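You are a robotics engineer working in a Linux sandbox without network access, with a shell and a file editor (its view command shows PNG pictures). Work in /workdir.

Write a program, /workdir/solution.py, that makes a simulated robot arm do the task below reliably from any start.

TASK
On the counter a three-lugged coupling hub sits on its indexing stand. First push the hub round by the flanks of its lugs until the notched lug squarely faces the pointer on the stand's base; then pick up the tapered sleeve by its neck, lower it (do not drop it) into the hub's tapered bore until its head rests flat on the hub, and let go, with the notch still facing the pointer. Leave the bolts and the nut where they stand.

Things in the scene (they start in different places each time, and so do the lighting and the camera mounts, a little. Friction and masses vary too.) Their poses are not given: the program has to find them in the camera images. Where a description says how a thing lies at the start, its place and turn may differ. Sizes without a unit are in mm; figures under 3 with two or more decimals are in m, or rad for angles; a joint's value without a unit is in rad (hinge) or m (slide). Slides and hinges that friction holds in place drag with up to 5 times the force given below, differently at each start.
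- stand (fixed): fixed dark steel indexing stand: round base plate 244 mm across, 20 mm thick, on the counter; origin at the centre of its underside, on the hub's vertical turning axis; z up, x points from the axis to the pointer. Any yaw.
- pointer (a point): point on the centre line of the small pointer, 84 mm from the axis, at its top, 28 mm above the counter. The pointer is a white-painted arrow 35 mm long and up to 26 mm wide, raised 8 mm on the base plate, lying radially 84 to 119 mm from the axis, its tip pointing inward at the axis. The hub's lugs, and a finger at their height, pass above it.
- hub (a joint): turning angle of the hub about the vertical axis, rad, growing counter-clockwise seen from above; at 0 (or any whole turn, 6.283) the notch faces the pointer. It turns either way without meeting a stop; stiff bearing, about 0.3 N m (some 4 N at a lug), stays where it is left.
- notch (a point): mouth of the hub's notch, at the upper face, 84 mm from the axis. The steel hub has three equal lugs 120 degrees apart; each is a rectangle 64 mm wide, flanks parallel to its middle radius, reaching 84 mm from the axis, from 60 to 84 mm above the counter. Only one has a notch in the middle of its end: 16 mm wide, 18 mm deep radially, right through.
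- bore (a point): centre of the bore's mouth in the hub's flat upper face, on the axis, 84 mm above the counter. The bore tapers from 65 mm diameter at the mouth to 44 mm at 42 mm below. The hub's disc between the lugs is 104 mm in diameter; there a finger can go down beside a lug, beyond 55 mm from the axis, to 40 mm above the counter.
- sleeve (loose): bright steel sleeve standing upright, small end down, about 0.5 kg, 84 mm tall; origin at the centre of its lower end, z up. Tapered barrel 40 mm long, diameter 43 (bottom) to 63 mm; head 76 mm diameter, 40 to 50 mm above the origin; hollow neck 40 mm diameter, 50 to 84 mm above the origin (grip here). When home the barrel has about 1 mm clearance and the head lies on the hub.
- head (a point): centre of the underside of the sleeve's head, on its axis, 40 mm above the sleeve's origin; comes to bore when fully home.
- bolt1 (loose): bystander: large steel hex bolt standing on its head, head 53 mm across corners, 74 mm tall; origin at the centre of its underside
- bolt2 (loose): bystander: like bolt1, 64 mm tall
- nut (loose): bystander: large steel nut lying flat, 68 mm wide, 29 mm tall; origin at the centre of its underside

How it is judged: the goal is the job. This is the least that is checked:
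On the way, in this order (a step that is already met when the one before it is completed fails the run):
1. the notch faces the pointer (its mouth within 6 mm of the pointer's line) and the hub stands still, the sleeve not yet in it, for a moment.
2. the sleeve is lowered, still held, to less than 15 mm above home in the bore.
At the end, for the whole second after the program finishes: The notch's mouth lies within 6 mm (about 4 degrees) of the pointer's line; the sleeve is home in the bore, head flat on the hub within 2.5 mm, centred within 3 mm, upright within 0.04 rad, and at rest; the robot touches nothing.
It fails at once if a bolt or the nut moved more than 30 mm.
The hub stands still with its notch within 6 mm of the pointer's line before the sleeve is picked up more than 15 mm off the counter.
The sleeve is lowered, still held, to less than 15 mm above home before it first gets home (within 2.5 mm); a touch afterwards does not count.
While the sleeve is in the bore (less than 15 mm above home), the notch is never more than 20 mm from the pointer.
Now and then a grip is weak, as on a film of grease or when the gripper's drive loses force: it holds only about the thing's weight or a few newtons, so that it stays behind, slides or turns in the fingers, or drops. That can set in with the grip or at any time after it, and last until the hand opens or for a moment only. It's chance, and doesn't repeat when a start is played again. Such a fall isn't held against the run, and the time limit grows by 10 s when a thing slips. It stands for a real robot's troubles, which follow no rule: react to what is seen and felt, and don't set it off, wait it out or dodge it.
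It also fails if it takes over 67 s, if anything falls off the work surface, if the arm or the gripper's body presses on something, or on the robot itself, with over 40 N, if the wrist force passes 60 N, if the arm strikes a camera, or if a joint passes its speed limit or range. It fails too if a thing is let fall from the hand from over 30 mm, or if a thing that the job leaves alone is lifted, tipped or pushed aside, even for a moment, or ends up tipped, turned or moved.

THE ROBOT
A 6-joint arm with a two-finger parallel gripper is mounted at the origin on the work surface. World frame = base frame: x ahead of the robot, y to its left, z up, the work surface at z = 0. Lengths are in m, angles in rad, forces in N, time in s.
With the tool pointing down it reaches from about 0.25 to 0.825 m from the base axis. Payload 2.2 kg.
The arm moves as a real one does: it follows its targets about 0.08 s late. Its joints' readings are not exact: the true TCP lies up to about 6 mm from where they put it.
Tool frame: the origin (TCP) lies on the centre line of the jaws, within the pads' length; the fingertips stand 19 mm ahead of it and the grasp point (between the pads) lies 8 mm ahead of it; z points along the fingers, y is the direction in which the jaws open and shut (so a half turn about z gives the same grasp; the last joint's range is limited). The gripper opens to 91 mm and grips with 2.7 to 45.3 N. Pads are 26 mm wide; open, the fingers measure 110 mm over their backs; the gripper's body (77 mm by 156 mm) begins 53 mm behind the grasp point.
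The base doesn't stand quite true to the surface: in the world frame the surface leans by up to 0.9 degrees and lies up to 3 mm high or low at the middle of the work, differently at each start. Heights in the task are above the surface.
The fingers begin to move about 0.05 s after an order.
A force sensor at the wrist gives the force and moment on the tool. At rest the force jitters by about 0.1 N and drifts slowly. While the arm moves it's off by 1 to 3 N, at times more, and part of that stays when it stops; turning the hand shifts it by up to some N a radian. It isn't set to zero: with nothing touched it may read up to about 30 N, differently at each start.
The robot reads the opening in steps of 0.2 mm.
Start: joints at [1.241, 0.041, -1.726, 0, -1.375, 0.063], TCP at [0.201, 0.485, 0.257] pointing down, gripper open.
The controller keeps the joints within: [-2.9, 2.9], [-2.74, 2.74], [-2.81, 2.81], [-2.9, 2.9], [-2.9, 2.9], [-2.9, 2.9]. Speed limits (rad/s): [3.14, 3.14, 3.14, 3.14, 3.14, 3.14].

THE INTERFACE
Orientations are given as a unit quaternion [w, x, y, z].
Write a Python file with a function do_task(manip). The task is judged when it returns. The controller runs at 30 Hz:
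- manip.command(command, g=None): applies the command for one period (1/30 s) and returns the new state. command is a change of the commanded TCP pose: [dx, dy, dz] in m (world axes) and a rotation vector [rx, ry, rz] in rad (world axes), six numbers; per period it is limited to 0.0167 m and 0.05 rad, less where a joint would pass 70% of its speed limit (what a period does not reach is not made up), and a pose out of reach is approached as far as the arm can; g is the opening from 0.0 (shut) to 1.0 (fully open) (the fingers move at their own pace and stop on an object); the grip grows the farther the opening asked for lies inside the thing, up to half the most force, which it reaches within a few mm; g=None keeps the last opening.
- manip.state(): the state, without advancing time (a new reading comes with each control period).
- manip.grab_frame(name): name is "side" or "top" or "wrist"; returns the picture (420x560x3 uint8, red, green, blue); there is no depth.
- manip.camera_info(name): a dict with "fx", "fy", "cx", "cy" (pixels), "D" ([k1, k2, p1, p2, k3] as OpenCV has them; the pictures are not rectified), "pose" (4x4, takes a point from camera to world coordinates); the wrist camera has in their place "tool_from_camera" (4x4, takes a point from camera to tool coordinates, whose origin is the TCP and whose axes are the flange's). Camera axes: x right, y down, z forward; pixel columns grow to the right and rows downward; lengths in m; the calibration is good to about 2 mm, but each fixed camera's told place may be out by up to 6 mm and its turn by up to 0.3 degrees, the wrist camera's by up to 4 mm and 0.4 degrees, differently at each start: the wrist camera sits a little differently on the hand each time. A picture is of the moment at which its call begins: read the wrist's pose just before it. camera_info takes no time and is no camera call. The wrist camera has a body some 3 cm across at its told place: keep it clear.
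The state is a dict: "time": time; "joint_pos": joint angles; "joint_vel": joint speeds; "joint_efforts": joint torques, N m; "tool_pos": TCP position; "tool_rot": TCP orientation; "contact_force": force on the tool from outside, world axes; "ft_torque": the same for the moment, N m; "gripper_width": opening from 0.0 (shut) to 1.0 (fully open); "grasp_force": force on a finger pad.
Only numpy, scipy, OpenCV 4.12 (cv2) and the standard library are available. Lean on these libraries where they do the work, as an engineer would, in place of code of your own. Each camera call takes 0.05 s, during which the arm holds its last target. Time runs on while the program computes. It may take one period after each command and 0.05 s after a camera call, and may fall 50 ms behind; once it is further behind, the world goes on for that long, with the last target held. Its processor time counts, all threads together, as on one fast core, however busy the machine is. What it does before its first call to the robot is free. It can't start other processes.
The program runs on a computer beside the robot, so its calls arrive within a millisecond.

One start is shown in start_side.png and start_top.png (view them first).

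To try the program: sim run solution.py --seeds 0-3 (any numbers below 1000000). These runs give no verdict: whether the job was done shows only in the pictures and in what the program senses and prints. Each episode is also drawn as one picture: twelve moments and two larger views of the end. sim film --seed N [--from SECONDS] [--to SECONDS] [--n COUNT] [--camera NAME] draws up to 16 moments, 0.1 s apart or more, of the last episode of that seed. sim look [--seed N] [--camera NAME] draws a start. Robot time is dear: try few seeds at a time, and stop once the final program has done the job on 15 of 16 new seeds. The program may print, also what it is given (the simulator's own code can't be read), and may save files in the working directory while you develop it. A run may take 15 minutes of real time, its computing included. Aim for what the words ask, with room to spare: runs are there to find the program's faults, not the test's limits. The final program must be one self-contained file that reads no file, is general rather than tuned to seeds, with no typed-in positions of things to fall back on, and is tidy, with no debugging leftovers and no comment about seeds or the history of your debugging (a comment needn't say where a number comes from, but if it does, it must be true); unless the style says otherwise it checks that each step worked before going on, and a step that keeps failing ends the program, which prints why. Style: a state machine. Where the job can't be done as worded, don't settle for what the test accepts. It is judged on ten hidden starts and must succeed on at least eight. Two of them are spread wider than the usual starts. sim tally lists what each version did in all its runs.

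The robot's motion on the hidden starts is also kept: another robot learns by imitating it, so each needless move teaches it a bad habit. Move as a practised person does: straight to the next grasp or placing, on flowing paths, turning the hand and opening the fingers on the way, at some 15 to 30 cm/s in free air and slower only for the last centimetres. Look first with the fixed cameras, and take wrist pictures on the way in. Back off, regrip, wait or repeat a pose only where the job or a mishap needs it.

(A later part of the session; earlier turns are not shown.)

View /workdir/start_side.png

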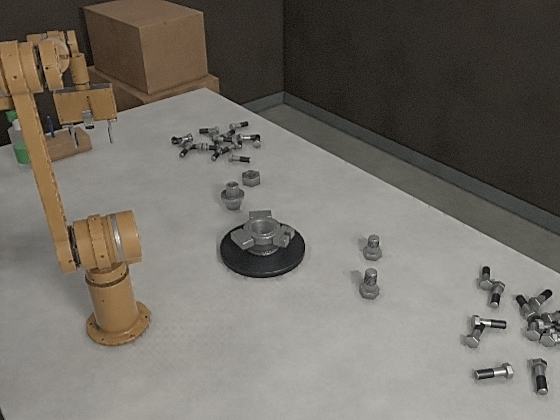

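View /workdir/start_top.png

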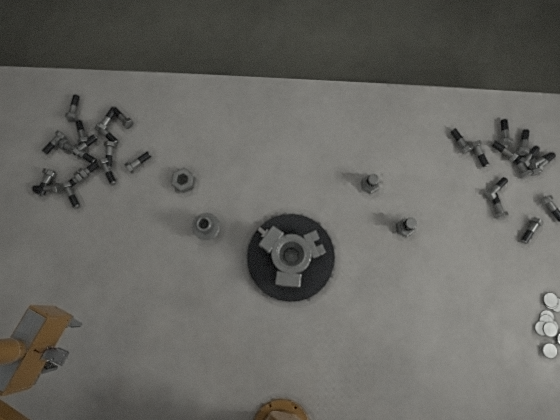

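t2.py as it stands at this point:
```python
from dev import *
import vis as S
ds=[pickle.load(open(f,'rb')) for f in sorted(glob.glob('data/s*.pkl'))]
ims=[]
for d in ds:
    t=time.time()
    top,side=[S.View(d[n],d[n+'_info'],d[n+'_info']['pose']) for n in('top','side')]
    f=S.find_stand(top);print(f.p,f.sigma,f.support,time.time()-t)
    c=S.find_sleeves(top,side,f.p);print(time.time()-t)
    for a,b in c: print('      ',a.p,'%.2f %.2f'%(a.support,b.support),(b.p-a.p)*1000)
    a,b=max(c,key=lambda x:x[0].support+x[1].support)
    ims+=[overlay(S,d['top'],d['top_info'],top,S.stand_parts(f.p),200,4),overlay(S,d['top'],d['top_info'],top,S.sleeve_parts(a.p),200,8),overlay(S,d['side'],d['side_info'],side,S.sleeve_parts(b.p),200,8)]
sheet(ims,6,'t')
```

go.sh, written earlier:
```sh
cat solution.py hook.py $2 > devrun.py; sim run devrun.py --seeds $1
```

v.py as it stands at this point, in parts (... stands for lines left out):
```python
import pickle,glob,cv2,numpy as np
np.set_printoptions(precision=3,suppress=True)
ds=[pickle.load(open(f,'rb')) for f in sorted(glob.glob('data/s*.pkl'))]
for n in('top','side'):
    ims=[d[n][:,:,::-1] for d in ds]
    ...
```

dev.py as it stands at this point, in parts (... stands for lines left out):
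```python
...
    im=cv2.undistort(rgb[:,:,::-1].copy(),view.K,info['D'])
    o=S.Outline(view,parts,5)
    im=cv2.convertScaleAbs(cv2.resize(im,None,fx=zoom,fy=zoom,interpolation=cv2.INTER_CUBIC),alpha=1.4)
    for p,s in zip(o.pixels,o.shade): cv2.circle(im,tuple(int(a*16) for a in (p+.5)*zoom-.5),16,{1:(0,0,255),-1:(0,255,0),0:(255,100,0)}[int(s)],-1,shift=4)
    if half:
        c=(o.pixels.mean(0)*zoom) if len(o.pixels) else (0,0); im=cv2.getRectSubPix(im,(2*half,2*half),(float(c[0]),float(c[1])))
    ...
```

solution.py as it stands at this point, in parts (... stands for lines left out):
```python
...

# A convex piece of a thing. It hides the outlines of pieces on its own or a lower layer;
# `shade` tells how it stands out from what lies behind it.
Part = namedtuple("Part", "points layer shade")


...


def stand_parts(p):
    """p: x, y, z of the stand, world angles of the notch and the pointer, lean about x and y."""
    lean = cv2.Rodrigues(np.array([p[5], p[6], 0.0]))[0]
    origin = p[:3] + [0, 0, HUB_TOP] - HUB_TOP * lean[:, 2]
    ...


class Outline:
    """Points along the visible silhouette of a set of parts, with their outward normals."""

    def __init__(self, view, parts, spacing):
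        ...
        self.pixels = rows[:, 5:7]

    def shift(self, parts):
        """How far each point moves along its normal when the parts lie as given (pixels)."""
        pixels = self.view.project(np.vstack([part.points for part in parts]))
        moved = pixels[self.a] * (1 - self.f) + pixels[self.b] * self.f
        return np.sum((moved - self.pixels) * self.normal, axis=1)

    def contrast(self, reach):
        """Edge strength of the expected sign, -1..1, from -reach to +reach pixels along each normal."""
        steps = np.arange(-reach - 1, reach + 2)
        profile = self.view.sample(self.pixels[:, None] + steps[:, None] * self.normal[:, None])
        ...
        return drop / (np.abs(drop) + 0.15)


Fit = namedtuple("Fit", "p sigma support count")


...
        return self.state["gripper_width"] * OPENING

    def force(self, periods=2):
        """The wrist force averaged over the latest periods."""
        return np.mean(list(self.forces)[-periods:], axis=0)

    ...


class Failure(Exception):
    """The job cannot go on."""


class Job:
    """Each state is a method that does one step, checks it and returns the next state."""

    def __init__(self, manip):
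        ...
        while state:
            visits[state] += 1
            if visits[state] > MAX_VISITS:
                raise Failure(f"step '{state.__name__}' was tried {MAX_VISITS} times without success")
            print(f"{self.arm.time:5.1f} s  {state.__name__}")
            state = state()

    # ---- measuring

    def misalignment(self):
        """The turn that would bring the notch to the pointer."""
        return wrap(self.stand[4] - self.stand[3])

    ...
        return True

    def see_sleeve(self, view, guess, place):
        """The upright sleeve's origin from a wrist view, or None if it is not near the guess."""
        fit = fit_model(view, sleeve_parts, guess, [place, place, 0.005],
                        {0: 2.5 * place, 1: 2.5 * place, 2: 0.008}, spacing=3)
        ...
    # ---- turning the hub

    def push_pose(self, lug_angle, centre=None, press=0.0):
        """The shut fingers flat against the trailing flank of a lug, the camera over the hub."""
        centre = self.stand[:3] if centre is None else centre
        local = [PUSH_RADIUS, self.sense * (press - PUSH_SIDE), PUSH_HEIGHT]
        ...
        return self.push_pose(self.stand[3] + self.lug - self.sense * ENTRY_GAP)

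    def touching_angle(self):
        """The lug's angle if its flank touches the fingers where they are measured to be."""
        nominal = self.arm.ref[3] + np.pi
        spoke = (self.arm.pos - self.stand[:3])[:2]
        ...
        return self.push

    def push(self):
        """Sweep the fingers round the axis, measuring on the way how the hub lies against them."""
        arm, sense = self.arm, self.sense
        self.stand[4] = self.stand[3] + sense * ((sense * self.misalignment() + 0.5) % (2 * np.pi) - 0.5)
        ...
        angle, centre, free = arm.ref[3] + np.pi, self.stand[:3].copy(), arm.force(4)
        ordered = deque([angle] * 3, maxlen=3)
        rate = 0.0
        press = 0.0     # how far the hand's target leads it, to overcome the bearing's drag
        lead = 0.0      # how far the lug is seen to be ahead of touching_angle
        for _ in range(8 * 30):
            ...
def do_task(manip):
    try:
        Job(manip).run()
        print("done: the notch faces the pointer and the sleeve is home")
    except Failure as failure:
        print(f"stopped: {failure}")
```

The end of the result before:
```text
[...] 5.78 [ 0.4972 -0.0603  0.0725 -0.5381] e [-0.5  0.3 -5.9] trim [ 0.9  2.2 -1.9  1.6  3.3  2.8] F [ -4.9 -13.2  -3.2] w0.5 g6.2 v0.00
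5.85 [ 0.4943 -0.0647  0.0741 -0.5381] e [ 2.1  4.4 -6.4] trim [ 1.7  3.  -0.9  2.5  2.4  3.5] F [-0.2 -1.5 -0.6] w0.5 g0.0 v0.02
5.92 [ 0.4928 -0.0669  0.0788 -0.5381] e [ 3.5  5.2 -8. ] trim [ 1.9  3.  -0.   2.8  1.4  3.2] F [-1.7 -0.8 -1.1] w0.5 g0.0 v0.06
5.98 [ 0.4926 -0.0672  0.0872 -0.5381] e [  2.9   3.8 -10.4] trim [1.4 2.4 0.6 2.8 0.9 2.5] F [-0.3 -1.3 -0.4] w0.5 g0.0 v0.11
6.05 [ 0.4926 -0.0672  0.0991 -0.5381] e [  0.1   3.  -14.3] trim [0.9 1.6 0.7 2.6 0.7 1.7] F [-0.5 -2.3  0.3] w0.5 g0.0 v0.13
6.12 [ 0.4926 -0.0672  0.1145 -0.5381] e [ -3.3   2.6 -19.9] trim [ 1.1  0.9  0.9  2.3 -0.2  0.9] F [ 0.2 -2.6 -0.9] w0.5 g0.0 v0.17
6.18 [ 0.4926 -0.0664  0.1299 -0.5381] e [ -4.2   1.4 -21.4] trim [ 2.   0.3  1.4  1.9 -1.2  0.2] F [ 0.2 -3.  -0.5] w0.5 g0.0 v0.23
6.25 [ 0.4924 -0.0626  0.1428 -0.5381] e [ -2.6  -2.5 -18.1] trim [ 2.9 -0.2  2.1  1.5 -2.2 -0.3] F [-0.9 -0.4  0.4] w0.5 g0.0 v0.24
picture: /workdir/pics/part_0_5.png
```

```bash
cd /workdir; cat > solution.py <<'E'
"""Turn a three-lugged hub until its notch faces the pointer, then seat the tapered sleeve in it.

The fixed cameras find the things; wrist pictures taken on the move refine each target by fitting
the things' known silhouettes to the picture's edges. The job is a state machine (class Job):

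    survey -> reach_lug -> push -> reach_sleeve -> grip -> carry -> seat -> release -> inspect

with leave_lug, recover, search, reach_fallen and stand_up for mishaps. Units: m, rad, N, s.
"""
from collections import Counter, deque, namedtuple

import cv2
import numpy as np
from scipy.ndimage import gaussian_filter1d, maximum_filter
from scipy.optimize import least_squares
from scipy.spatial.transform import Rotation

cv2.setNumThreads(1)

# ================================================================ shapes

PLATE_R, PLATE_TOP = 0.122, 0.020
POINTER_TOP = 0.028
HUB_R, HUB_TOP = 0.052, 0.084
LUG_ROOT, LUG_END, LUG_HALF, LUG_BOTTOM = 0.050, 0.084, 0.032, 0.060
LUG_PITCH = 2 * np.pi / 3
NOTCH_HALF, NOTCH_ROOT = 0.008, 0.066
FOOT_R, BARREL_R = 0.0215, 0.0315
HEAD_R, HEAD_BOTTOM, HEAD_TOP = 0.038, 0.040, 0.050
NECK_R, HOLE_R, SLEEVE_TOP = 0.020, 0.0137, 0.084
FALLEN_SLOPE = np.arctan2(HEAD_R - FOOT_R, HEAD_BOTTOM)  # of the axis, lying on foot and head
BEVEL = 0.0007  # what rounded edges take off a silhouette
OPENING, FINGER_THICK, TIP_AHEAD, PADS_AHEAD = 0.091, 0.0095, 0.019, 0.008

# A convex piece of a thing. It hides the outlines of pieces on its own or a lower layer.
# `shade` tells how it stands out from what lies behind it; a SCREEN only hides.
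Part = namedtuple("Part", "points layer shade")
BRIGHT, DARK, EITHER, SCREEN = 1, -1, 0, None


def wrap(angle):
    return (angle + np.pi) % (2 * np.pi) - np.pi


def bearing(point):
    return np.arctan2(point[1], point[0])


def up(height):
    return np.array([0.0, 0.0, height])


def turn(angle):
    """Rotation matrix about the vertical."""
    return cv2.Rodrigues(up(angle))[0]


def box(xs, ys, zs):
    return np.array([(x, y, z) for x in xs for y in ys for z in zs])


def rings(*radius_height):
    a = np.linspace(0, 2 * np.pi, 32, endpoint=False)
    return np.vstack([np.c_[r * np.cos(a), r * np.sin(a), np.full_like(a, z)] for r, z in radius_height])


def lug_block(end, right, left):
    return box((LUG_ROOT, end - BEVEL), (right + BEVEL / 2, left - BEVEL / 2), (LUG_BOTTOM, HUB_TOP))


PLATE = [Part(rings((PLATE_R - BEVEL, 0.0), (PLATE_R - BEVEL, PLATE_TOP)), 0, DARK)]
POINTER = [Part(np.vstack([box((0.084,), (-0.001, 0.001), (PLATE_TOP, POINTER_TOP)),
                           box((0.098, 0.100), (-0.013, 0.013), (PLATE_TOP, POINTER_TOP))]), 1, BRIGHT),
           Part(box((0.096, 0.119), (-0.006, 0.006), (PLATE_TOP, POINTER_TOP)), 1, BRIGHT)]
HUB = [Part(points, 2, BRIGHT) for points in (
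    rings((HUB_R - BEVEL, LUG_BOTTOM), (HUB_R - BEVEL, HUB_TOP)),
    lug_block(NOTCH_ROOT, -LUG_HALF, LUG_HALF),
    lug_block(LUG_END, NOTCH_HALF, LUG_HALF),
    lug_block(LUG_END, -LUG_HALF, -NOTCH_HALF),
    lug_block(LUG_END, -LUG_HALF, LUG_HALF) @ turn(LUG_PITCH).T,
    lug_block(LUG_END, -LUG_HALF, LUG_HALF) @ turn(-LUG_PITCH).T)]
SLEEVE = [Part(points, 3, EITHER) for points in (
    rings((FOOT_R, 0.0), (BARREL_R, HEAD_BOTTOM + 0.002)),
    rings((HEAD_R - BEVEL, HEAD_BOTTOM), (HEAD_R - BEVEL, HEAD_TOP)),
    rings((NECK_R, HEAD_TOP - 0.002), (NECK_R, SLEEVE_TOP)))]
HOLE = [Part(rings((HOLE_R, SLEEVE_TOP)), 4, DARK)]
OPEN_PADS = [Part(box((-0.0118, 0.0118), (s * OPENING / 2, s * (OPENING / 2 + 0.003)), (-0.0215, 0.017)), 0, DARK)
             for s in (-1, 1)]


def placed(parts, position, rotation=np.eye(3)):
    return [part._replace(points=part.points @ rotation.T + position) for part in parts]


def screens(parts):
    return [part._replace(shade=SCREEN) for part in parts]


def hand_parts(width):
    """Fingers, their carriages and the gripper's body as the wrist camera sees them (tool frame)."""
    half = width / 2
    solids = [box((-0.015, 0.015), (s * (half - 0.002), s * (half + FINGER_THICK + 0.002)),
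                  (-0.045, TIP_AHEAD + 0.002)) for s in (-1, 1)]
    solids.append(box((-0.04, 0.014), (-half - 0.036, half + 0.036), (-0.06, -0.045)))
    solids.append(box((-0.04, 0.014), (-0.12, 0.12), (-0.07, -0.057)))
    return [Part(points, 9, SCREEN) for points in solids]


NOTCH_ANGLE, POINTER_ANGLE = 3, 4


def stand_parts(p):
    """p: x, y, z of the stand, world angles of the notch and the pointer, lean about x and y."""
    lean = cv2.Rodrigues(np.array([p[5], p[6], 0.0]))[0]
    origin = p[:3] + up(HUB_TOP) - HUB_TOP * lean[:, 2]
    return (placed(PLATE + POINTER, origin, lean @ turn(p[POINTER_ANGLE]))
            + placed(HUB, origin, lean @ turn(p[NOTCH_ANGLE])))


def sleeve_parts(p):
    """p: x, y, z of the upright sleeve's origin."""
    return placed(SLEEVE + HOLE, p)


def fallen_rotation(p):
    return turn(p[3]) @ cv2.Rodrigues(np.array([0.0, np.pi / 2 - p[4], 0.0]))[0]


def fallen_parts(p):
    """p: x, y, z of the centre of the head's underside; bearing and slope of the axis, foot to neck."""
    rotation = fallen_rotation(p)
    return placed(SLEEVE, p[:3] - HEAD_BOTTOM * rotation[:, 2], rotation)


# ================================================================ vision

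class Lens:
    def __init__(self, info):
        self.K = np.array([[info["fx"], 0, info["cx"]], [0, info["fy"], info["cy"]], [0, 0, 1.0]])
        self.maps = cv2.initUndistortRectifyMap(self.K, np.asarray(info["D"], float), None, self.K,
                                                (560, 420), cv2.CV_32FC1)


class View:
    """An undistorted grey picture with its projection and the parts known to obstruct it."""

    def __init__(self, rgb, lens, pose, hidden=()):
        grey = cv2.remap(cv2.cvtColor(rgb, cv2.COLOR_RGB2GRAY), *lens.maps, cv2.INTER_LINEAR,
                         borderMode=cv2.BORDER_REPLICATE)
        self.image = cv2.GaussianBlur(grey.astype(np.float32) + 20, (0, 0), 0.7)  # lifted off the dark noise
        self.P = lens.K @ np.linalg.inv(pose)[:3]
        self.hidden = list(hidden)

    def project(self, points):
        h = points @ self.P[:, :3].T + self.P[:, 3]
        return h[..., :2] / np.maximum(h[..., 2:], 1e-3)

    def sample(self, pixels):
        return cv2.remap(self.image, pixels.astype(np.float32), None, cv2.INTER_LINEAR,
                         borderMode=cv2.BORDER_REPLICATE)

    def in_frame(self, pixels, margin=4):
        return np.all((pixels > margin) & (pixels < np.array(self.image.shape[::-1]) - margin), axis=-1)

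    def covered(self, parts, pixels):
        mask = np.zeros(self.image.shape, np.uint8)
        for part in parts:
            cv2.fillConvexPoly(mask, cv2.convexHull(np.rint(self.project(part.points)).astype(np.int32)), 1)
        return cv2.remap(cv2.dilate(mask, None), pixels.astype(np.float32), None, cv2.INTER_NEAREST) > 0


class Outline:
    """Points along the visible silhouette of a set of parts, with their outward normals."""

    def __init__(self, view, parts, spacing):
        hulls, samples, first = [], [], 0
        for part in parts + view.hidden:
            corners = view.project(part.points)
            a = cv2.convexHull(corners.astype(np.float32), returnPoints=False).ravel()
            b = np.r_[a[1:], a[0]]
            side = corners[b] - corners[a]
            length = np.hypot(*side.T) + 1e-9
            normal = side[:, ::-1] * [1, -1] / length[:, None]
            hulls.append((part.layer, normal, np.sum(normal * corners[a], axis=1)))
            if part.shade is not SCREEN:
                ends = np.cumsum(length)
                s = np.arange(spacing / 2, ends[-1], max(spacing, ends[-1] / 120))
                i = np.searchsorted(ends, s)
                share = (1 - (ends[i] - s) / length[i])[:, None]
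                samples.append((a[i] + first, b[i] + first, share, normal[i], corners[a[i]] + share * side[i],
                                np.full(len(s), part.layer), np.full(len(s), part.shade)))
            first += len(corners)

        a, b, share, normals, pixels, layers, shades = map(np.concatenate, zip(*samples))
        keep = view.in_frame(pixels)
        for layer, normal, offset in hulls:
            outside = (pixels @ normal.T - offset).max(axis=1)
            keep &= (layers > layer) | (outside > np.where(layers == layer, -0.2, 2))
            if layer == 0:  # steel and paint are sure to look bright only against the dark plate
                shades[(outside > -2) & (shades == BRIGHT)] = EITHER
        self.view = view
        self.a, self.b, self.share = a[keep], b[keep], share[keep]
        self.normals, self.pixels, self.shades = normals[keep], pixels[keep], shades[keep, None]

    def shift(self, parts):
        """How far each point moves along its normal when the parts lie as given (pixels)."""
        corners = self.view.project(np.vstack([part.points for part in parts]))
        moved = corners[self.a] * (1 - self.share) + corners[self.b] * self.share
        return np.sum((moved - self.pixels) * self.normals, axis=1)

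    def contrast(self, reach):
        """Edge strength of the expected sign, -1..1, from -reach to +reach pixels along each normal."""
        steps = np.arange(-reach - 1, reach + 2)
        profile = self.view.sample(self.pixels[:, None] + steps[:, None] * self.normals[:, None])
        drop = (profile[:, :-2] - profile[:, 2:]) / profile.mean(axis=1, keepdims=True)
        drop = np.where(self.shades == EITHER, np.abs(drop), drop * self.shades)
        return drop / (np.abs(drop) + 0.15)


# `support` is the share of the outline's points that lie on an edge, `count` their number.
Fit = namedtuple("Fit", "p sigma support count")


def scan(outline, slopes, ranges):
    """The coarse parameter change, within +-ranges, that lays most of the outline on edges."""
    counts = np.clip(np.abs(slopes).max(axis=0) * ranges / 2, 1, 9).astype(int)
    axes = [np.linspace(-r, r, 2 * n + 1) for r, n in zip(ranges, counts)]
    grid = np.stack(np.meshgrid(*axes), axis=-1).reshape(-1, len(axes))
    moves = np.rint(slopes @ grid.T).astype(int)
    reach = np.abs(moves).max() + 1
    strength = cv2.blur(cv2.dilate(outline.contrast(reach), np.ones((1, 3))), (3, 1))
    return grid[np.take_along_axis(strength, moves + reach, axis=1).sum(axis=0).argmax()]


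def snap(outline, slopes, off_prior, reach=8):
    """Robust least squares of the outline onto the nearest edges, all parameters in prior sigmas.

    Returns the step, its remaining spread and which of the points agree with it.
    """
    n, size = slopes.shape
    strength = outline.contrast(reach)
    rows, offsets = np.arange(n), np.arange(-reach, reach + 1)
    is_peak = (strength == maximum_filter(strength, (1, 3))) & (np.abs(offsets) < reach)
    step = np.zeros(size)
    for window in (4.0, 2.5, 1.5):
        nearness = np.exp(-0.5 * ((offsets - (slopes @ step)[:, None]) / window) ** 2)
        k = np.clip((strength * is_peak * nearness).argmax(axis=1), 1, 2 * reach - 1)
        left, peak, right = (strength[rows, k + d] for d in (-1, 0, 1))
        found = offsets[k] + np.clip(0.5 * (right - left) / np.maximum(2 * peak - left - right, 1e-6), -0.5, 0.5)
        weight = 0.7 * peak * (is_peak[rows, k] & (peak > 0.2))
        matrix = np.vstack([slopes * weight[:, None], np.eye(size)])
        wanted = np.r_[found * weight, -off_prior]
        scale = np.r_[np.full(n, (0.2 * window) ** 2), np.full(size, 1e6)]  # Cauchy loss, but not on the prior
        step = least_squares(lambda x: matrix @ x - wanted, step, jac=lambda x: matrix.copy(), max_nfev=6,
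                             loss=lambda z: np.array([scale * np.log1p(z / scale), 1 / (1 + z / scale), 0 * z])).x
    agree = (weight > 0) & (np.abs(found - slopes @ step) < 1.2)
    used = matrix[np.r_[agree, np.ones(size, bool)]]
    return step, np.sqrt(np.diag(np.linalg.inv(used.T @ used))), agree


def fit_model(view, model, guess, sigma, search=None, spacing=5):
    """Fit the silhouette of model(p) to the picture's edges, given a prior of guess +- sigma.

    `search` maps parameter indices to half ranges that are scanned first.
    """
    guess, sigma = np.array(guess, float), np.array(sigma, float)
    p = guess.copy()
    for coarse in (True, False) if search else (False,):
        outline = Outline(view, model(p), spacing)
        if len(outline.pixels) < 15:
            return Fit(guess, sigma, 0.0, 0)
        index = list(search) if coarse else slice(None)
        slopes = np.column_stack([100 * outline.shift(model(p + d / 100)) for d in np.diag(sigma)[index]])
        if coarse:
            p[index] += scan(outline, slopes / sigma[index], np.array(list(search.values())))
    step, spread, agree = snap(outline, slopes, (p - guess) / sigma)
    return Fit(p + step * sigma, spread * sigma, agree.mean(), int(agree.sum()))


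# A grid over the arm's reach, on which the top picture is searched.
GRID_STEP = 0.004
GRID = np.stack(np.meshgrid(np.arange(0.1, 0.9, GRID_STEP), np.arange(-0.7, 0.7, GRID_STEP), indexing="ij"), axis=-1)


def plan(view, height):
    """Log brightness over the grid at a given height, and where the grid is in the picture."""
    pixels = view.project(np.dstack([GRID, np.full(GRID.shape[:2], height)]))
    return np.log(view.sample(pixels)), view.in_frame(pixels)


def dark_discs(view, radius, height, band):
    """For each grid point: how much darker than its surroundings a disc there is, round most of its rim."""
    level, visible = plan(view, height)
    n = int((radius + band) / GRID_STEP) + 1
    dx, dy = np.meshgrid(*[np.arange(-n, n + 1) * GRID_STEP] * 2)
    r = np.hypot(dx, dy) - radius
    quarters = []
    for sector in (dx >= abs(dy), -dx >= abs(dy), dy >= abs(dx), -dy >= abs(dx)):
        outer, inner = sector & (r > 0) & (r <= band), sector & (r <= 0) & (r > -band)
        quarters.append(cv2.filter2D(level, -1, outer / outer.sum() - inner / inner.sum()))
    return np.where(visible, (sum(quarters) - np.max(quarters, axis=0)) / 3, -1)


def peaks(score, count):
    i, j = np.nonzero(score == maximum_filter(score, 9))
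    best = np.argsort(-score[i, j])[:count]
    return GRID[i[best], j[best]]


def find_stand(top):
    """Fit of the stand, its hub and its pointer (as in stand_parts) in the top view."""
    sigma = [0.008, 0.008, 0.003, 0.05, 0.05, 0.008, 0.008]
    xy = peaks(dark_discs(top, PLATE_R, PLATE_TOP, 0.012), 1)[0]
    centre = fit_model(top, lambda p: placed(PLATE, p), [*xy, 0], sigma[:3], spacing=3).p
    angles = np.radians(np.arange(0, 360, 1.5))
    turns = np.array([turn(angle).T for angle in angles])

    def swept(points):
        return top.project(points @ turns + centre)

    def contrast(radii, bright, dark):
        """For each angle: how much brighter the hub's face is at the sideways offsets `bright` than at `dark`."""
        first, second = (np.log(top.sample(swept(box(radii, [*ys, *-np.array(ys)], (HUB_TOP,))))).mean(axis=1)
                         for ys in (bright, dark))
        return first - second

    lug = contrast((0.062, 0.070, 0.078), (0.018, 0.027), (0.038, 0.045)).reshape(3, -1)
    lugs = lug.sum(axis=0).argmax() + lug.shape[1] * np.arange(3)
    gap = contrast((0.072, 0.076, 0.080), (0.016, 0.024), (0.0, 0.003))
    notch = angles[lugs[gap[lugs].argmax()]]

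    arrow = swept(np.vstack([box(np.linspace(0.092, 0.114, 8), (-0.003, 0.003), (POINTER_TOP,)),
                             box((0.098,), (-0.008, 0.008), (POINTER_TOP,))]))
    seen = ~top.covered(placed(HUB, centre, turn(notch)), arrow)
    level = np.log(top.sample(arrow))
    white = (np.maximum(level - np.median(level[seen]), 0) * seen).sum(axis=1) / (seen.sum(axis=1) + 3)
    return fit_model(top, stand_parts, [*centre, notch, angles[white.argmax()], 0, 0], sigma, spacing=2)


def side_support(side, model, p):
    """How well the side view bears out a sleeve found in the top view."""
    return fit_model(side, lambda d: placed(model(p)[:len(SLEEVE)], d), np.zeros(3), [0.008, 0.008, 0.004],
                     {0: 0.016, 1: 0.016}, spacing=2).support


def floor_height(xy, stand):
    """Height of the origin of a sleeve that rests at this place: in the bore, on the plate or on the counter."""
    radius = np.linalg.norm(xy - stand[:2])
    return HUB_TOP - HEAD_BOTTOM if radius < HUB_R else PLATE_TOP if radius < PLATE_R else 0.0


def find_upright(top, side, stand):
    """(support, origin) of the likeliest upright sleeve: a dark hole in a head, of the right profile."""
    score = dark_discs(top, HOLE_R, SLEEVE_TOP, 0.006) + dark_discs(top, HEAD_R, HEAD_TOP, 0.007)
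    score[np.linalg.norm(GRID - stand[:2], axis=-1) < LUG_END + NECK_R] = -1
    best = (0.0, None)
    for xy in peaks(score, 8):
        fit = fit_model(top, sleeve_parts, [*xy, floor_height(xy, stand)], [0.005, 0.005, 0.002], spacing=2)
        support = (fit.support + side_support(side, sleeve_parts, fit.p)) / 2
        if support > best[0]:
            best = (support, fit.p)
        if support > 0.75:
            break
    return best


def find_fallen(top, side, before, stand):
    """(support, pose as in fallen_parts) of the likeliest lying sleeve where the top view has changed."""
    height = HEAD_R * np.cos(FALLEN_SLOPE)
    (now, visible), (then, _) = plan(top, height), plan(before, height)
    change = np.abs(cv2.GaussianBlur(now - then - np.median(now - then), (0, 0), 1))
    change[~visible | (np.linalg.norm(GRID - stand[:2], axis=-1) < LUG_END + 0.01)] = 0
    fits = [fit_model(top, fallen_parts, [*xy, height + floor_height(xy, stand), angle, FALLEN_SLOPE],
                      [0.02, 0.02, 0.003, 0.3, 0.05], {0: 0.035, 1: 0.035}, spacing=2)
            for xy in peaks(cv2.GaussianBlur(change, (0, 0), 5), 3) for angle in np.radians(np.arange(0, 360, 24))]
    fits.sort(key=lambda fit: -fit.support)
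    return max((((fit.support + side_support(side, fallen_parts, fit.p)) / 2, fit.p) for fit in fits[:6]),
               key=lambda found: found[0])


class Eyes:
    """The three cameras."""

    def __init__(self, arm):
        self.arm, self.manip = arm, arm.manip
        self.info = {name: self.manip.camera_info(name) for name in ("top", "side", "wrist")}
        self.lens = {name: Lens(info) for name, info in self.info.items()}
        self.mount = np.array(self.info["wrist"]["tool_from_camera"], float)

    def fixed(self, name):
        return View(self.manip.grab_frame(name), self.lens[name], np.asarray(self.info[name]["pose"]))

    def wrist(self):
        self.arm.state = self.manip.state()
        rgb = self.manip.grab_frame("wrist")
        tool = np.eye(4)
        tool[:3, :3], tool[:3, 3] = self.arm.rot.as_matrix(), self.arm.pos
        return View(rgb, self.lens["wrist"], tool @ self.mount,
                    placed(hand_parts(self.arm.width), tool[:3, 3], tool[:3, :3]))

    def calibrate(self):
        """Correct the wrist camera's told place on the hand from its picture of the open pads."""
        view = View(self.manip.grab_frame("wrist"), self.lens["wrist"], self.mount)
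        fit = fit_model(view, lambda p: placed(OPEN_PADS, p), np.zeros(3), [0.003] * 3,
                        {0: 0.005, 1: 0.005, 2: 0.004}, spacing=3)
        if fit.support > 0.55:
            self.mount[:3, 3] -= fit.p


# ================================================================ motion
# A pose is (x, y, z, yaw, pitch); at pitch 0 the hand points down, its camera towards the yaw.

DT, LAG = 1 / 30, 0.08
SPEED, ACCEL, TURN_RATE = 0.28, 0.8, 1.35
BRIDGE = 1.55    # periods' worth of path in the steps before and after a picture
YAW_SPAN = 2.65  # usable yaw either side of the arm's bearing


def hand_rotation(attitude):
    return Rotation.from_euler("ZYX", [*attitude, np.pi])


def rounded(points, corners):
    """An evenly spaced path through the points, its corners cut by the given (before, after) lengths."""
    points = np.array(points, float)
    t = np.linspace(0, 1, 30)[:, None]
    pieces, last = [], points[0]
    for k, (before, after) in enumerate(corners, 1):
        corner = points[k]
        back, ahead = last - corner, points[k + 1] - corner
        a = corner + back * min(1.0, before / (np.linalg.norm(back) + 1e-9))
        b = corner + ahead * min(1.0 if k == len(corners) else 0.5, after / (np.linalg.norm(ahead) + 1e-9))
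        pieces += [last + t * (a - last), (1 - t) ** 2 * a + 2 * t * (1 - t) * corner + t ** 2 * b]
        last = b
    path = np.vstack(pieces + [last + t * (points[-1] - last)])
    run = np.r_[0, np.cumsum(np.linalg.norm(np.diff(path, axis=0), axis=1))]
    even = np.linspace(0, run[-1], max(8, int(run[-1] / 0.002)))
    return np.column_stack([np.interp(even, run, column) for column in path.T])


def timed(path, attitude_from, attitude_to, turning=(0.0, 0.0), slow=(0.0, SPEED), end_speed=0.0):
    """Rows of (pose, way left), one per period, along an evenly spaced path.

    The hand turns between turning[0] after the start and turning[1] before the end;
    the last slow[0] of the way is taken at no more than slow[1].
    """
    ds = np.linalg.norm(np.diff(path, axis=0), axis=1).max() + 1e-9
    s = np.arange(len(path)) * ds
    left = s[-1] - s
    rate = gaussian_filter1d(1.0 * ((s >= min(turning[0], s[-1] / 3)) & (left >= min(turning[1], s[-1] / 2))), 4)
    turned = (np.cumsum(rate) - rate[0]) / (rate.sum() - rate[0])
    swing = np.subtract(attitude_to, attitude_from)
    bend = np.linalg.norm(np.gradient(np.gradient(path, ds, axis=0), ds, axis=0), axis=1)
    v = np.minimum.reduce([np.where(left < slow[0], slow[1], SPEED), np.sqrt(ACCEL / (bend + 1e-6)),
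                           TURN_RATE / (np.linalg.norm(swing) * np.gradient(turned, ds) + 1e-6)])
    v[0], v[-1] = 0.0, end_speed
    gain = 2 * ACCEL * s  # in speed squared, at full acceleration
    v = np.sqrt(np.minimum(np.minimum.accumulate(v ** 2 - gain) + gain,
                           np.minimum.accumulate((v ** 2 + gain)[::-1])[::-1] - gain).clip(0))
    t = np.r_[0, np.cumsum(2 * ds / (v[1:] + v[:-1]))]
    ticks = np.linspace(0, t[-1], int(np.ceil(t[-1] / DT)) + 1)[1:]
    table = np.c_[path, attitude_from + np.outer(turned, swing), left]
    return np.column_stack([np.interp(ticks, t, column) for column in table.T])


class Arm:
    """Tracks a reference pose, trimming out the joints' friction and sag."""

    def __init__(self, manip):
        self.manip = manip
        self.state = manip.state()
        self.sent_pos, self.sent_rot = self.pos.copy(), self.rot
        heading = bearing(self.rot.apply([1, 0, 0]))
        self.ref = np.r_[self.pos, bearing(self.pos) + wrap(heading - bearing(self.pos)), 0.0]
        self.history = deque([np.r_[self.time, self.ref]], maxlen=8)
        self.forces = deque([self.state["contact_force"]], maxlen=8)
        self.trim = np.zeros(6)
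        self.aim = np.zeros(5)
        self.opening = OPENING

    @property
    def time(self):
        return self.state["time"]

    @property
    def pos(self):
        return np.asarray(self.state["tool_pos"])

    @property
    def rot(self):
        return Rotation.from_quat(self.state["tool_rot"], scalar_first=True)

    @property
    def width(self):
        return self.state["gripper_width"] * OPENING

    def force(self, periods=2):
        """The wrist force averaged over the latest periods."""
        return np.mean(list(self.forces)[-periods:], axis=0)

    def step(self, ref=None, trimming=True):
        """One control period towards `ref`. Trimming should be off while the hand presses on something."""
        if trimming:
            times, *columns = np.array(self.history).T
            due = np.array([np.interp(self.time - LAG, times, column) for column in columns])
            error = np.r_[due[:3] - self.pos, (hand_rotation(due[3:]) * self.rot.inv()).as_rotvec()]
            self.trim = np.clip(self.trim + 0.12 * np.clip(error, -0.004, 0.004), -0.025, 0.025)
        if ref is not None:
            self.ref = np.array(ref, float)
        move = self.ref[:3] + self.trim[:3] - self.sent_pos
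        spin = (Rotation.from_rotvec(self.trim[3:]) * hand_rotation(self.ref[3:]) * self.sent_rot.inv()).as_rotvec()
        move *= min(1.0, 0.015 / (np.linalg.norm(move) + 1e-12))
        spin *= min(1.0, 0.049 / (np.linalg.norm(spin) + 1e-12))
        self.sent_pos = self.sent_pos + move
        self.sent_rot = Rotation.from_rotvec(spin) * self.sent_rot
        self.state = self.manip.command(np.r_[move, spin], self.opening / OPENING)
        self.history.append(np.r_[self.time, self.ref])
        self.forces.append(self.state["contact_force"])

    def wait(self, periods, trimming=True):
        for _ in range(periods):
            self.step(trimming=trimming)

    def travel(self, via, corners=(), attitude=None, looks=(), **timing):
        """Follow a rounded path through the points `via`, turning the hand to `attitude` on the way.

        Yields after each period the way left and whether a picture is due; `looks` are the ways
        left at which they are. Setting `aim` meanwhile shifts the rest of the path smoothly.
        """
        table = timed(rounded([self.ref[:3], *via], corners), self.ref[3:],
                      self.ref[3:] if attitude is None else attitude, **timing)
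        index = np.arange(len(table))
        due = deque(np.interp(-way, -table[:, -1], index) for way in looks)
        self.aim = eased = shift = np.zeros(5)
        phase, look = -1.0, False
        while phase < index[-1]:
            looked, look = look, bool(due) and phase + 1 >= due[0]
            if look:
                due.popleft()
            phase += BRIDGE if look or looked else 1
            *pose, left = (np.interp(phase, index, column) for column in table.T)
            eased = eased + 0.4 * (self.aim - eased)
            shift = shift + 0.4 * (eased - shift)
            self.step(pose + shift)
            yield left, look

    def go(self, via, corners=(), attitude=None, **timing):
        for _ in self.travel(via, corners, attitude, **timing):
            pass


# ================================================================ the job

PUSH_RADIUS = 0.071                         # middle of the shut fingers: along the lug,
PUSH_SIDE = LUG_HALF + FINGER_THICK         # across it,
PUSH_HEIGHT = LUG_BOTTOM + TIP_AHEAD        # and the TCP above the counter
ENTRY_GAP = 0.14                            # angle between finger and flank on the way down
PUSH_RATE, PUSH_ACCEL = 1.25, 4.0
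ALIGNED = 0.03                              # angle from notch to pointer accepted after a push,
STILL_ALIGNED = 0.05                        # and at later checks
GRIP_HEIGHT = HEAD_TOP + 0.007 + TIP_AHEAD  # TCP above the sleeve's origin
READY_OPENING = 0.066
CLEAR_HEIGHT = 0.185                        # TCP height at which the empty hand crosses the work
CARRY_HEIGHT = HUB_TOP + 0.028              # of the sleeve's lower end
HOME_HEIGHT = HUB_TOP - HEAD_BOTTOM
FALLEN_GRIP = 0.072                         # where along its axis a lying sleeve is gripped,
FALLEN_TILT = 0.44                          # the hand leaning out over the neck by this much
MAX_VISITS = 5


class Failure(Exception):
    """The job cannot go on."""


class Job:
    """Each state is a method that does one step, checks it and returns the next state."""

    def __init__(self, manip):
        self.arm = Arm(manip)
        self.eyes = Eyes(self.arm)
        self.lookout = self.arm.ref.copy()  # a pose that leaves the fixed cameras a clear view
        self.first_top = None               # the top view from before anything was moved
        self.stand = None                   # as in stand_parts
        self.pointer_sigma = None
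        self.lug = 0.0                      # the pushed lug's angle, less the notch's
        self.sense = 1                      # +1 to push counter-clockwise
        self.beside_lug = False
        self.sleeve = None                  # origin of the upright sleeve where it last rested
        self.free_spot = None               # where it stood at first
        self.fallen = None                  # as in fallen_parts
        self.hang = None                    # from the TCP to the held sleeve's origin
        self.seated = False

    def run(self):
        state, visits = self.survey, Counter()
        while state:
            visits[state] += 1
            if visits[state] > MAX_VISITS:
                raise Failure(f"step '{state.__name__}' was tried {MAX_VISITS} times without success")
            print(f"{self.arm.time:5.1f} s  {state.__name__}")
            state = state()

    # ---------------------------------------------------------------- looking

    def misalignment(self):
        """The turn that would bring the notch to the pointer."""
        return wrap(self.stand[POINTER_ANGLE] - self.stand[NOTCH_ANGLE])

    def home(self):
        return self.stand[:3] + up(HOME_HEIGHT)

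    def see_stand(self, view, place=0.003, angle=0.03, learn_pointer=True):
        """Update the stand from a wrist view, its place and the hub's angle being known to about this much."""
        sigma = [place, place, place, angle, self.pointer_sigma if learn_pointer else 0.001, 0.006, 0.006]
        search = {0: 2.5 * place, 1: 2.5 * place} if place > 0.004 else {NOTCH_ANGLE: 2.5 * angle}
        if self.seated:
            view.hidden += screens(sleeve_parts(self.home()))
        fit = fit_model(view, stand_parts, self.stand, sigma, search)
        if fit.support < 0.4 or fit.count < 35:
            return False
        self.stand = fit.p.copy()
        if learn_pointer:
            self.pointer_sigma = max(fit.sigma[POINTER_ANGLE], 0.006)
        return True

    @staticmethod
    def see_sleeve(view, guess, place, height=0.004):
        """The upright sleeve's origin from a wrist view, or None if it is not near the guess."""
        fit = fit_model(view, sleeve_parts, guess, [place, place, height],
                        {0: 2.5 * place, 1: 2.5 * place, 2: 2 * height}, spacing=3)
        return fit.p if fit.support > 0.45 and fit.count > 25 else None

    def see_held_sleeve(self, view):
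        """Measure how the sleeve hangs, in case it has slid down in the fingers."""
        found = self.see_sleeve(view, self.arm.pos + self.hang, 0.002)
        if found is None:
            found = self.see_sleeve(view, self.arm.pos + self.hang - up(0.012), 0.003, 0.007)
        if found is not None:
            self.hang = found - self.arm.pos

    def survey(self):
        self.first_top, side = self.eyes.fixed("top"), self.eyes.fixed("side")
        fit = find_stand(self.first_top)
        if fit.support < 0.6:
            return self.survey
        self.stand, self.pointer_sigma = fit.p.copy(), fit.sigma[POINTER_ANGLE]
        support, self.sleeve = find_upright(self.first_top, side, self.stand)
        if support < 0.55:
            return self.survey
        self.free_spot = self.sleeve
        self.eyes.calibrate()
        return self.next_task(ALIGNED)

    def next_task(self, tolerance):
        if abs(self.misalignment()) > tolerance:
            return self.reach_lug
        return None if self.seated else self.reach_sleeve

    # ---------------------------------------------------------------- moving

    def way_out(self, height):
        """Points and corners that lead the empty hand up to a height, first easing it off a lug's flank."""
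        start, via, corners = self.arm.ref[:3], [], []
        if self.beside_lug:
            start = self.arm.pos + turn(self.arm.ref[3]) @ [0, 0.008 * self.sense, 0.006]
            via, corners, self.beside_lug = [start], [(0.008, 0.01)], False
        if start[2] < height - 0.035:
            via, corners = via + [np.r_[start[:2], height]], corners + [(0.06, 0.12)]
        return via, corners

    def descend(self, target, see, looks, opening, rise=0.11, **timing):
        """Bring the empty hand over and down to the pose target(), which see(view, seen) refines on the way.

        True if the thing was seen and nothing was in the way.
        """
        arm, goal = self.arm, target()
        above = goal[:3] - rise * hand_rotation(goal[3:]).apply([0, 0, 1])
        via, corners = self.way_out(max(CLEAR_HEIGHT, above[2]))
        seen, free, in_gap = False, arm.force(), True
        for left, look in arm.travel(via + [above, goal[:3]], corners + [(0.13, rise - 0.045)], goal[3:], looks,
                                     turning=(0.05 if via else 0.0, 0.06), slow=(0.03, 0.11), **timing):
            in_gap &= arm.pos[2] < HUB_TOP + TIP_AHEAD + 0.012
            if not in_gap:
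                arm.opening = opening
            if look:
                seen |= see(self.eyes.wrist(), seen)
                arm.aim = target() - goal
            if left > 0.05:
                free = arm.force(6)
            elif not seen or np.linalg.norm(arm.force() - free) > 12:
                return False
        return True

    # ---------------------------------------------------------------- turning the hub

    def push_pose(self, lug_angle, centre, press=0.0):
        """The shut fingers flat against the trailing flank of a lug, the camera over the hub."""
        local = [PUSH_RADIUS, self.sense * (press - PUSH_SIDE), PUSH_HEIGHT]
        return np.r_[centre + turn(lug_angle) @ local, lug_angle - np.pi, 0.0]

    def entry_pose(self):
        return self.push_pose(self.stand[NOTCH_ANGLE] + self.lug - self.sense * ENTRY_GAP, self.stand[:3])

    def touching_angle(self):
        """The lug's angle if its flank touches the fingers where they are measured to be."""
        nominal = self.arm.ref[3] + np.pi
        spoke = (self.arm.pos - self.stand[:3])[:2]
        angle = bearing(spoke) + self.sense * np.arcsin(min(1.0, PUSH_SIDE / np.linalg.norm(spoke)))
        return nominal + wrap(angle - nominal)

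    def lug_cost(self, lug):
        """How awkward the whole turn would be if this lug were pushed."""
        start = self.stand[NOTCH_ANGLE] + lug
        angles = np.linspace(start - self.sense * ENTRY_GAP, start + self.misalignment(), 5)
        poses = [self.push_pose(angle, self.stand[:3]) for angle in angles]
        twist = max(abs(pose[3] - bearing(pose)) for pose in poses)
        reach = max(np.hypot(*pose[:2]) for pose in poses)
        return (twist + 0.5 * abs(poses[0][3] - self.arm.ref[3])
                + 50 * max(0, twist - YAW_SPAN) + 100 * max(0, reach - 0.78))

    def reach_lug(self):
        self.sense = 1 if self.misalignment() > 0 else -1
        self.lug = min(LUG_PITCH * np.arange(-6, 7), key=self.lug_cost)
        arrived = self.descend(self.entry_pose, lambda view, seen: self.see_stand(view, 0.003 if seen else 0.008),
                               looks=(0.17, 0.10), opening=0.0, rise=0.13, end_speed=0.05)
        return self.push if arrived else self.leave_lug

    def push(self):
        """Sweep the fingers round the axis, measuring on the way how the hub lies against them."""
        arm, sense, self.beside_lug = self.arm, self.sense, True
        needed = (sense * self.misalignment() + 0.5) % (2 * np.pi) - 0.5
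        self.stand[POINTER_ANGLE] = self.stand[NOTCH_ANGLE] + sense * needed
        goal = self.stand[POINTER_ANGLE] + self.lug
        looks = [way for way in (0.5, 0.16) if way < needed - 0.15]
        angle, centre, free = arm.ref[3] + np.pi, self.stand[:3].copy(), arm.force(4)
        ordered = deque([angle] * 3, maxlen=3)
        rate = 0.0
        press = 0.0  # how far the hand's target leads it, to overcome the bearing's drag
        lead = 0.0   # how far the lug is seen to be ahead of touching_angle
        for _ in range(round(8 / DT)):
            load = np.linalg.norm(arm.force() - free)
            if load > 42:
                break
            to_order = max(0.0, sense * (goal - angle))
            rate = min(rate + PUSH_ACCEL * DT, PUSH_RATE, 0.1 + 4 * to_order, to_order / DT)
            angle += sense * rate * DT
            behind = sense * (ordered[0] - self.touching_angle() - lead) * PUSH_RADIUS
            press += 0.15 * np.clip(behind, -0.005, 0.005)
            ordered.append(angle)
            centre += 0.1 * (self.stand[:3] - centre)
            arm.step(self.push_pose(angle, centre, press), trimming=load < 4)

            left = sense * (goal - self.touching_angle() - lead)
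            arrived = left < 0.008
            if arrived:
                arm.wait(2, trimming=False)
            self.stand[NOTCH_ANGLE] = self.touching_angle() + lead - self.lug
            if arrived or (looks and left < looks[0]):
                looks = looks[1:]
                seen = self.see_stand(self.eyes.wrist(), learn_pointer=False)
                lead = self.stand[NOTCH_ANGLE] + self.lug - self.touching_angle()
                if arrived and sense * self.misalignment() < ALIGNED / 2:
                    if seen and abs(self.misalignment()) < ALIGNED and not self.seated:
                        return self.reach_sleeve
                    break
        return self.leave_lug

    def leave_lug(self):
        """Rise clear and take a fresh look at the hub."""
        via, corners = self.way_out(CLEAR_HEIGHT + 0.02)
        if via:
            self.arm.go(via, corners[:-1])
        self.arm.wait(3)
        view = self.eyes.wrist()
        if not (self.see_stand(view, angle=0.12) or self.see_stand(view, place=0.012)):
            raise Failure("the wrist camera cannot make out the hub")
        return self.next_task(ALIGNED)

    # ---------------------------------------------------------------- fitting the sleeve

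    def reach_sleeve(self):
        bearings = bearing(self.sleeve), bearing(self.stand)
        yaw = np.clip(self.arm.ref[3], max(bearings) - YAW_SPAN, min(bearings) + YAW_SPAN)

        def see(view, seen):
            found = self.see_sleeve(view, self.sleeve, 0.003 if seen else 0.008)
            if found is not None:
                self.sleeve = found
            return found is not None

        arrived = self.descend(lambda: np.r_[self.sleeve + up(GRIP_HEIGHT), yaw, 0.0], see,
                               looks=(0.115, 0.07), opening=READY_OPENING)
        return self.grip if arrived else self.recover

    def holding(self):
        return abs(self.arm.width - 2 * NECK_R) < 0.005

    def close_hand(self):
        """Close on the neck; true if the fingers stopped at its width."""
        arm = self.arm
        arm.opening = 2 * NECK_R - 0.015
        for _ in range(24):
            before = arm.width
            arm.step()
            if before < READY_OPENING - 0.01 and abs(arm.width - before) < 0.0005:
                break
        return self.holding()

    def open_hand(self):
        """Take the pressure off and open until the fingers are clear of the neck."""
        arm = self.arm
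        arm.opening = READY_OPENING
        eased = np.r_[arm.ref[:2], arm.pos[2] + 0.001, arm.ref[3:]]
        for _ in range(30):
            arm.step((arm.ref + eased) / 2, trimming=False)
            if arm.width > 2 * NECK_R + 0.010:
                return
        raise Failure("the hand does not open")

    def grip(self):
        if not self.close_hand():
            self.open_hand()
            return self.recover
        self.hang = self.sleeve - self.arm.pos
        return self.carry

    def carry(self):
        """Lift the sleeve over whatever stands between and bring its foot into the bore's mouth."""
        arm = self.arm
        height = max(self.stand[2], self.free_spot[2]) + CARRY_HEIGHT - self.hang[2]

        def mouth():
            return self.stand[:3] + up(HUB_TOP - 0.010) - self.hang

        goal = mouth()
        for _, look in arm.travel([np.r_[arm.ref[:2], height], np.r_[goal[:2], height], goal],
                                  [(0.05, 0.07), (0.06, 0.026)], looks=(0.08,), slow=(0.025, 0.09), end_speed=0.08):
            if not self.holding():
                return self.recover
            if look:
                view = self.eyes.wrist()
                self.see_held_sleeve(view)
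                view.hidden += screens(sleeve_parts(arm.pos + self.hang))
                self.see_stand(view)
                arm.aim = np.r_[mouth() - goal, 0, 0]
        return self.seat

    def lower(self, floor):
        """Lower the held sleeve until something carries it, giving way sideways.

        Returns how far above `floor`, the TCP height at which that is expected, it stopped.
        """
        arm = self.arm
        free, ref = arm.force(6), arm.ref.copy()
        for _ in range(round(4 / DT)):
            load, gap = arm.force() - free, arm.pos[2] - floor
            if load[2] > (7 if gap < 0.003 else 14) or gap < -0.008 or not self.holding():
                break
            sideways = np.linalg.norm(load[:2])
            ref[:2] += 0.00006 * np.clip(sideways - 2.5, 0, 8) * load[:2] / (sideways + 1e-9)
            ref[2] -= np.clip(6 * (ref[2] - floor), 0.018, 0.08) * DT
            arm.step(ref, trimming=gap > 0.008 and load[2] < 3)
        return gap

    def seat(self):
        gap = self.lower(self.home()[2] - self.hang[2])
        if gap > 0.006 and self.holding():
            self.see_held_sleeve(self.eyes.wrist())
            if (self.arm.pos + self.hang - self.home())[2] > 0.006:
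                return self.carry
        return self.release

    def release(self):
        self.open_hand()
        self.arm.go([self.arm.ref[:3] + up(0.075)])
        return self.inspect

    def inspect(self):
        """Check that the sleeve is home and the notch still at the pointer."""
        view = self.eyes.wrist()
        found = self.see_sleeve(view, self.home(), 0.003)
        if found is None:
            return self.recover
        self.seated = True
        if not self.see_stand(view):
            return self.leave_lug
        off = found - self.home()
        print(f"         notch {1000 * LUG_END * self.misalignment():+.1f} mm from the pointer, "
              f"sleeve {1000 * np.hypot(*off[:2]):.1f} mm off centre and {1000 * off[2]:+.1f} mm above home")
        if np.hypot(*off[:2]) > 0.004 or off[2] > 0.006:
            self.sleeve, self.seated = found, False
        return self.next_task(STILL_ALIGNED)

    # ---------------------------------------------------------------- mishaps

    def recover(self):
        """The hand is empty: look whether the sleeve stands where it was left, or in the bore."""
        arm = self.arm
        arm.opening = READY_OPENING
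        spot = min(self.sleeve, self.home(), key=lambda place: np.linalg.norm(place[:2] - arm.pos[:2]))
        if np.linalg.norm(spot[:2] - arm.pos[:2]) > 0.06:
            return self.search
        arm.go([np.r_[arm.ref[:2], max(arm.ref[2], spot[2] + GRIP_HEIGHT + 0.08)]])
        arm.wait(6)
        view = self.eyes.wrist()
        found = self.see_sleeve(view, spot, 0.009)
        if found is None:
            return self.search
        self.sleeve = found
        return self.reach_sleeve

    def search(self):
        """Clear the fixed cameras' view and find the sleeve anew, standing or lying."""
        arm = self.arm
        via, corners = self.way_out(self.lookout[2])
        arm.go(via + [self.lookout[:3]], corners, self.lookout[3:], turning=(0.05, 0.0))
        arm.wait(6)
        top, side = self.eyes.fixed("top"), self.eyes.fixed("side")
        stand = find_stand(top)
        if stand.support > 0.6 and abs(wrap(stand.p[NOTCH_ANGLE] - self.stand[NOTCH_ANGLE])) > STILL_ALIGNED:
            self.stand[NOTCH_ANGLE] = stand.p[NOTCH_ANGLE]
        in_bore = fit_model(top, sleeve_parts, stand.p[:3] + up(HOME_HEIGHT), [0.002] * 3, spacing=2)
        upright = max(find_upright(top, side, stand.p),
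                      ((in_bore.support + side_support(side, sleeve_parts, in_bore.p)) / 2, in_bore.p),
                      key=lambda found: found[0])
        fallen = find_fallen(top, side, self.first_top, stand.p)
        if max(upright[0], fallen[0]) < 0.55:
            return self.search
        shift = self.stand[:3] - stand.p[:3]  # from the top camera's world to the wrist camera's
        if upright[0] >= fallen[0]:
            self.sleeve = upright[1] + shift
            return self.next_task(STILL_ALIGNED)
        self.fallen = fallen[1] + np.r_[shift, 0, 0]
        return self.reach_fallen

    def reach_fallen(self):
        """Grip the neck of the lying sleeve, the jaws square to its axis."""
        facing = wrap(self.fallen[3] - bearing(self.fallen))
        flip = 0.0 if abs(facing) < np.pi / 2 else np.pi
        yaw_offset = bearing(self.fallen) + wrap(facing + flip) - self.fallen[3]

        def target():
            attitude = [self.fallen[3] + yaw_offset, FALLEN_TILT * np.cos(flip)]
            neck = self.fallen[:3] + (FALLEN_GRIP - HEAD_BOTTOM) * fallen_rotation(self.fallen)[:, 2]
            return np.r_[neck - hand_rotation(attitude).apply(up(PADS_AHEAD)), attitude]

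        def see(view, seen):
            place = 0.004 if seen else 0.008
            fit = fit_model(view, fallen_parts, self.fallen, [place, place, 0.004, 0.15, 0.08],
                            {0: 2.5 * place, 1: 2.5 * place, 3: 0.2}, spacing=4)
            if fit.support > 0.45:
                self.fallen = fit.p
            return fit.support > 0.45

        if self.descend(target, see, looks=(0.13, 0.10, 0.07), opening=READY_OPENING, rise=0.15):
            if self.close_hand():
                return self.stand_up
            self.open_hand()
        return self.search

    def stand_up(self):
        """Swing the sleeve upright, set it down on the counter and let go, for a square grip."""
        arm = self.arm
        spot, lift = np.r_[self.fallen[:2], self.free_spot[2]], 0.025
        if np.linalg.norm(spot[:2] - self.stand[:2]) < PLATE_R + HEAD_R + 0.01:
            spot, lift = self.free_spot, CARRY_HEIGHT
        attitude = [arm.ref[3], arm.ref[4] - np.sign(arm.ref[4]) * (np.pi / 2 - self.fallen[4])]
        rest = spot + up(FALLEN_GRIP) - hand_rotation(attitude).apply(up(PADS_AHEAD))
        via = [np.r_[arm.ref[:2], rest[2] + lift], rest + up(lift), rest + up(0.015)]
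        for _ in arm.travel(via, [(0.03, 0.03), (0.02, 0.01)], attitude, turning=(0.025, 0.005), end_speed=0.04):
            if not self.holding():
                arm.opening = READY_OPENING
                return self.search
        if self.lower(rest[2]) > 0.015 and self.holding():
            raise Failure("something is in the way where the sleeve was to be stood up")
        self.open_hand()
        self.sleeve = spot
        return self.next_task(STILL_ALIGNED)


def do_task(manip):
    try:
        Job(manip).run()
        print("done: the notch faces the pointer and the sleeve is home")
    except Failure as failure:
        print(f"stopped: {failure}")
E
sed -i 's/view.K,info/S.Lens(info).K,info/; s/zip(o.pixels,o.shade)/zip(o.pixels,o.shades[:,0])/' dev.py
cat > t2.py <<'E'
from dev import *
import solution as S
ds=[pickle.load(open(f,'rb')) for f in sorted(glob.glob('data/s*.pkl'))]
for d in ds:
    t=time.time()
    top,side=[S.View(d[n],S.Lens(d[n+'_info']),d[n+'_info']['pose']) for n in('top','side')]
    f=S.find_stand(top);print(f.p,f.sigma[4],f.support,S.find_upright(top,side,f.p),time.time()-t)
E
python3 t2.py; sh go.sh 6 touch.py 2>&1 | tee o.txt; grep -q Traceback o.txt || sh go.sh 7-8 touch.py
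```

```text
[0.6131 0.0182 0.0006 1.4415 3.2509 0.0041 0.0027] 0.013141314738774966 0.8754448398576512 (np.float64(0.9553131597466573), array([ 0.6661, -0.1595,  0.0001])) 0.26291632652282715
[ 0.5767 -0.0656  0.0002  1.9112  0.5014  0.0039 -0.0014] 0.0143275207853684 0.9110320284697508 (np.float64(0.9008843036109064), array([ 0.4751,  0.3596, -0.    ])) 0.19686603546142578
[0.5904 0.0588 0.001  1.0012 3.7182 0.0039 0.0012] 0.013180230030331308 0.9523809523809523 (np.float64(0.9313725490196079), array([ 0.5057, -0.2503, -0.    ])) 0.19040560722351074
[ 0.6673  0.0652 -0.0016  5.1616  2.8122  0.0001  0.004 ] 0.015313405494931254 0.8880597014925373 (np.float64(0.9312179739850217), array([0.4849, 0.2797, 0.    ])) 0.20068621635437012
[ 0.4689  0.0858 -0.0018  6.1639  4.9293  0.0035  0.0005] 0.012808570407942553 0.9484536082474226 (np.float64(0.913094051179794), array([ 0.482 , -0.1921, -0.    ])) 0.19147181510925293
[ 0.6586 -0.0704 -0.0025  0.9648  3.6595  0.003   0.0032] 0.01450831980098933 0.8544776119402985 (np.float64(0.9115254237288135), array([ 0.4932, -0.1543, -0.    ])) 0.20749139785766602
[0.543  0.0734 0.0013 4.4395 5.5014 0.0019 0.0043] 0.014612382381618447 0.8850174216027874 (np.float64(0.8490740740740741), array([ 0.4309, -0.3168,  0.0001])) 0.20985174179077148
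[ 0.5748  0.0458 -0.0003  0.5519  4.5569  0.0045  0.0005] 0.01498447039843768 0.8534798534798534 (np.float64(0.9249113125739061), array([0.5281, 0.3598, 0.    ])) 0.17238759994506836
seed 6: stopped at 11.78 s: the program stopped with an error, or used up its computing time (11.78 s, 0.07 s of it while the program computed)
  peaks (forces smoothed over 0.04 s; joint_speed as a share of its limit): {'wrist_N': 13.53, 'joint_speed': 0.44}
  printed:
    Traceback (most recent call last):
      File "/workdir/devrun.py", line 1015, in do_task
        try:_do(_M(m))
            ~~~^^^^^^^
      File "/workdir/devrun.py", line 983, in do_task
        Job(manip).run()
        ~~~~~~~~~~~~~~^^
      File "/workdir/devrun.py", line 601, in run
        state = state()
      File "/workdir/devrun.py", line 1026, in inspect
        arm.go(f+up(HEAD_TOP+TIP_AHEAD+.008));arm.wait(5);free=arm.force(3);ref=arm.ref.copy()
        ~~~~~~^^^^^^^^^^^^^^^^^^^^^^^^^^^^^^^
      File "/workdir/devrun.py", line 548, in go
        for _ in self.travel(via, corners, attitude, **timing):
                 ~~~~~~~~~~~^^^^^^^^^^^^^^^^^^^^^^^^^^^^^^^^^^
      File "/workdir/devrun.py", line 530, in travel
        table = timed(rounded([self.ref[:3], *via], corners), self.ref[3:],
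                      ~~~~~~~^^^^^^^^^^^^^^^^^^^^^^^^^^^^^^^
      File "/workdir/devrun.py", line 425, in rounded
        points = np.array(points, float)
    ValueError: setting an array element with a sequence. The requested array has an inhomogeneous shape after 1 dimensions. The detected shape was (4,) + inhomogeneous part.
      0.0 s  survey
      0.0 s  reach_lug
      2.8 s  push
      4.4 s  reach_sleeve
      7.2 s  grip
      7.6 s  carry
     10.1 s  seat
     10.8 s  release
     11.6 s  inspect
             notch -1.3 mm from the pointer, sleeve 0.6 mm off centre and +1.8 mm above home
    rec 16417333
seed 6 drawn, picture: /workdir/pics/film_21_6.png
1 run
```

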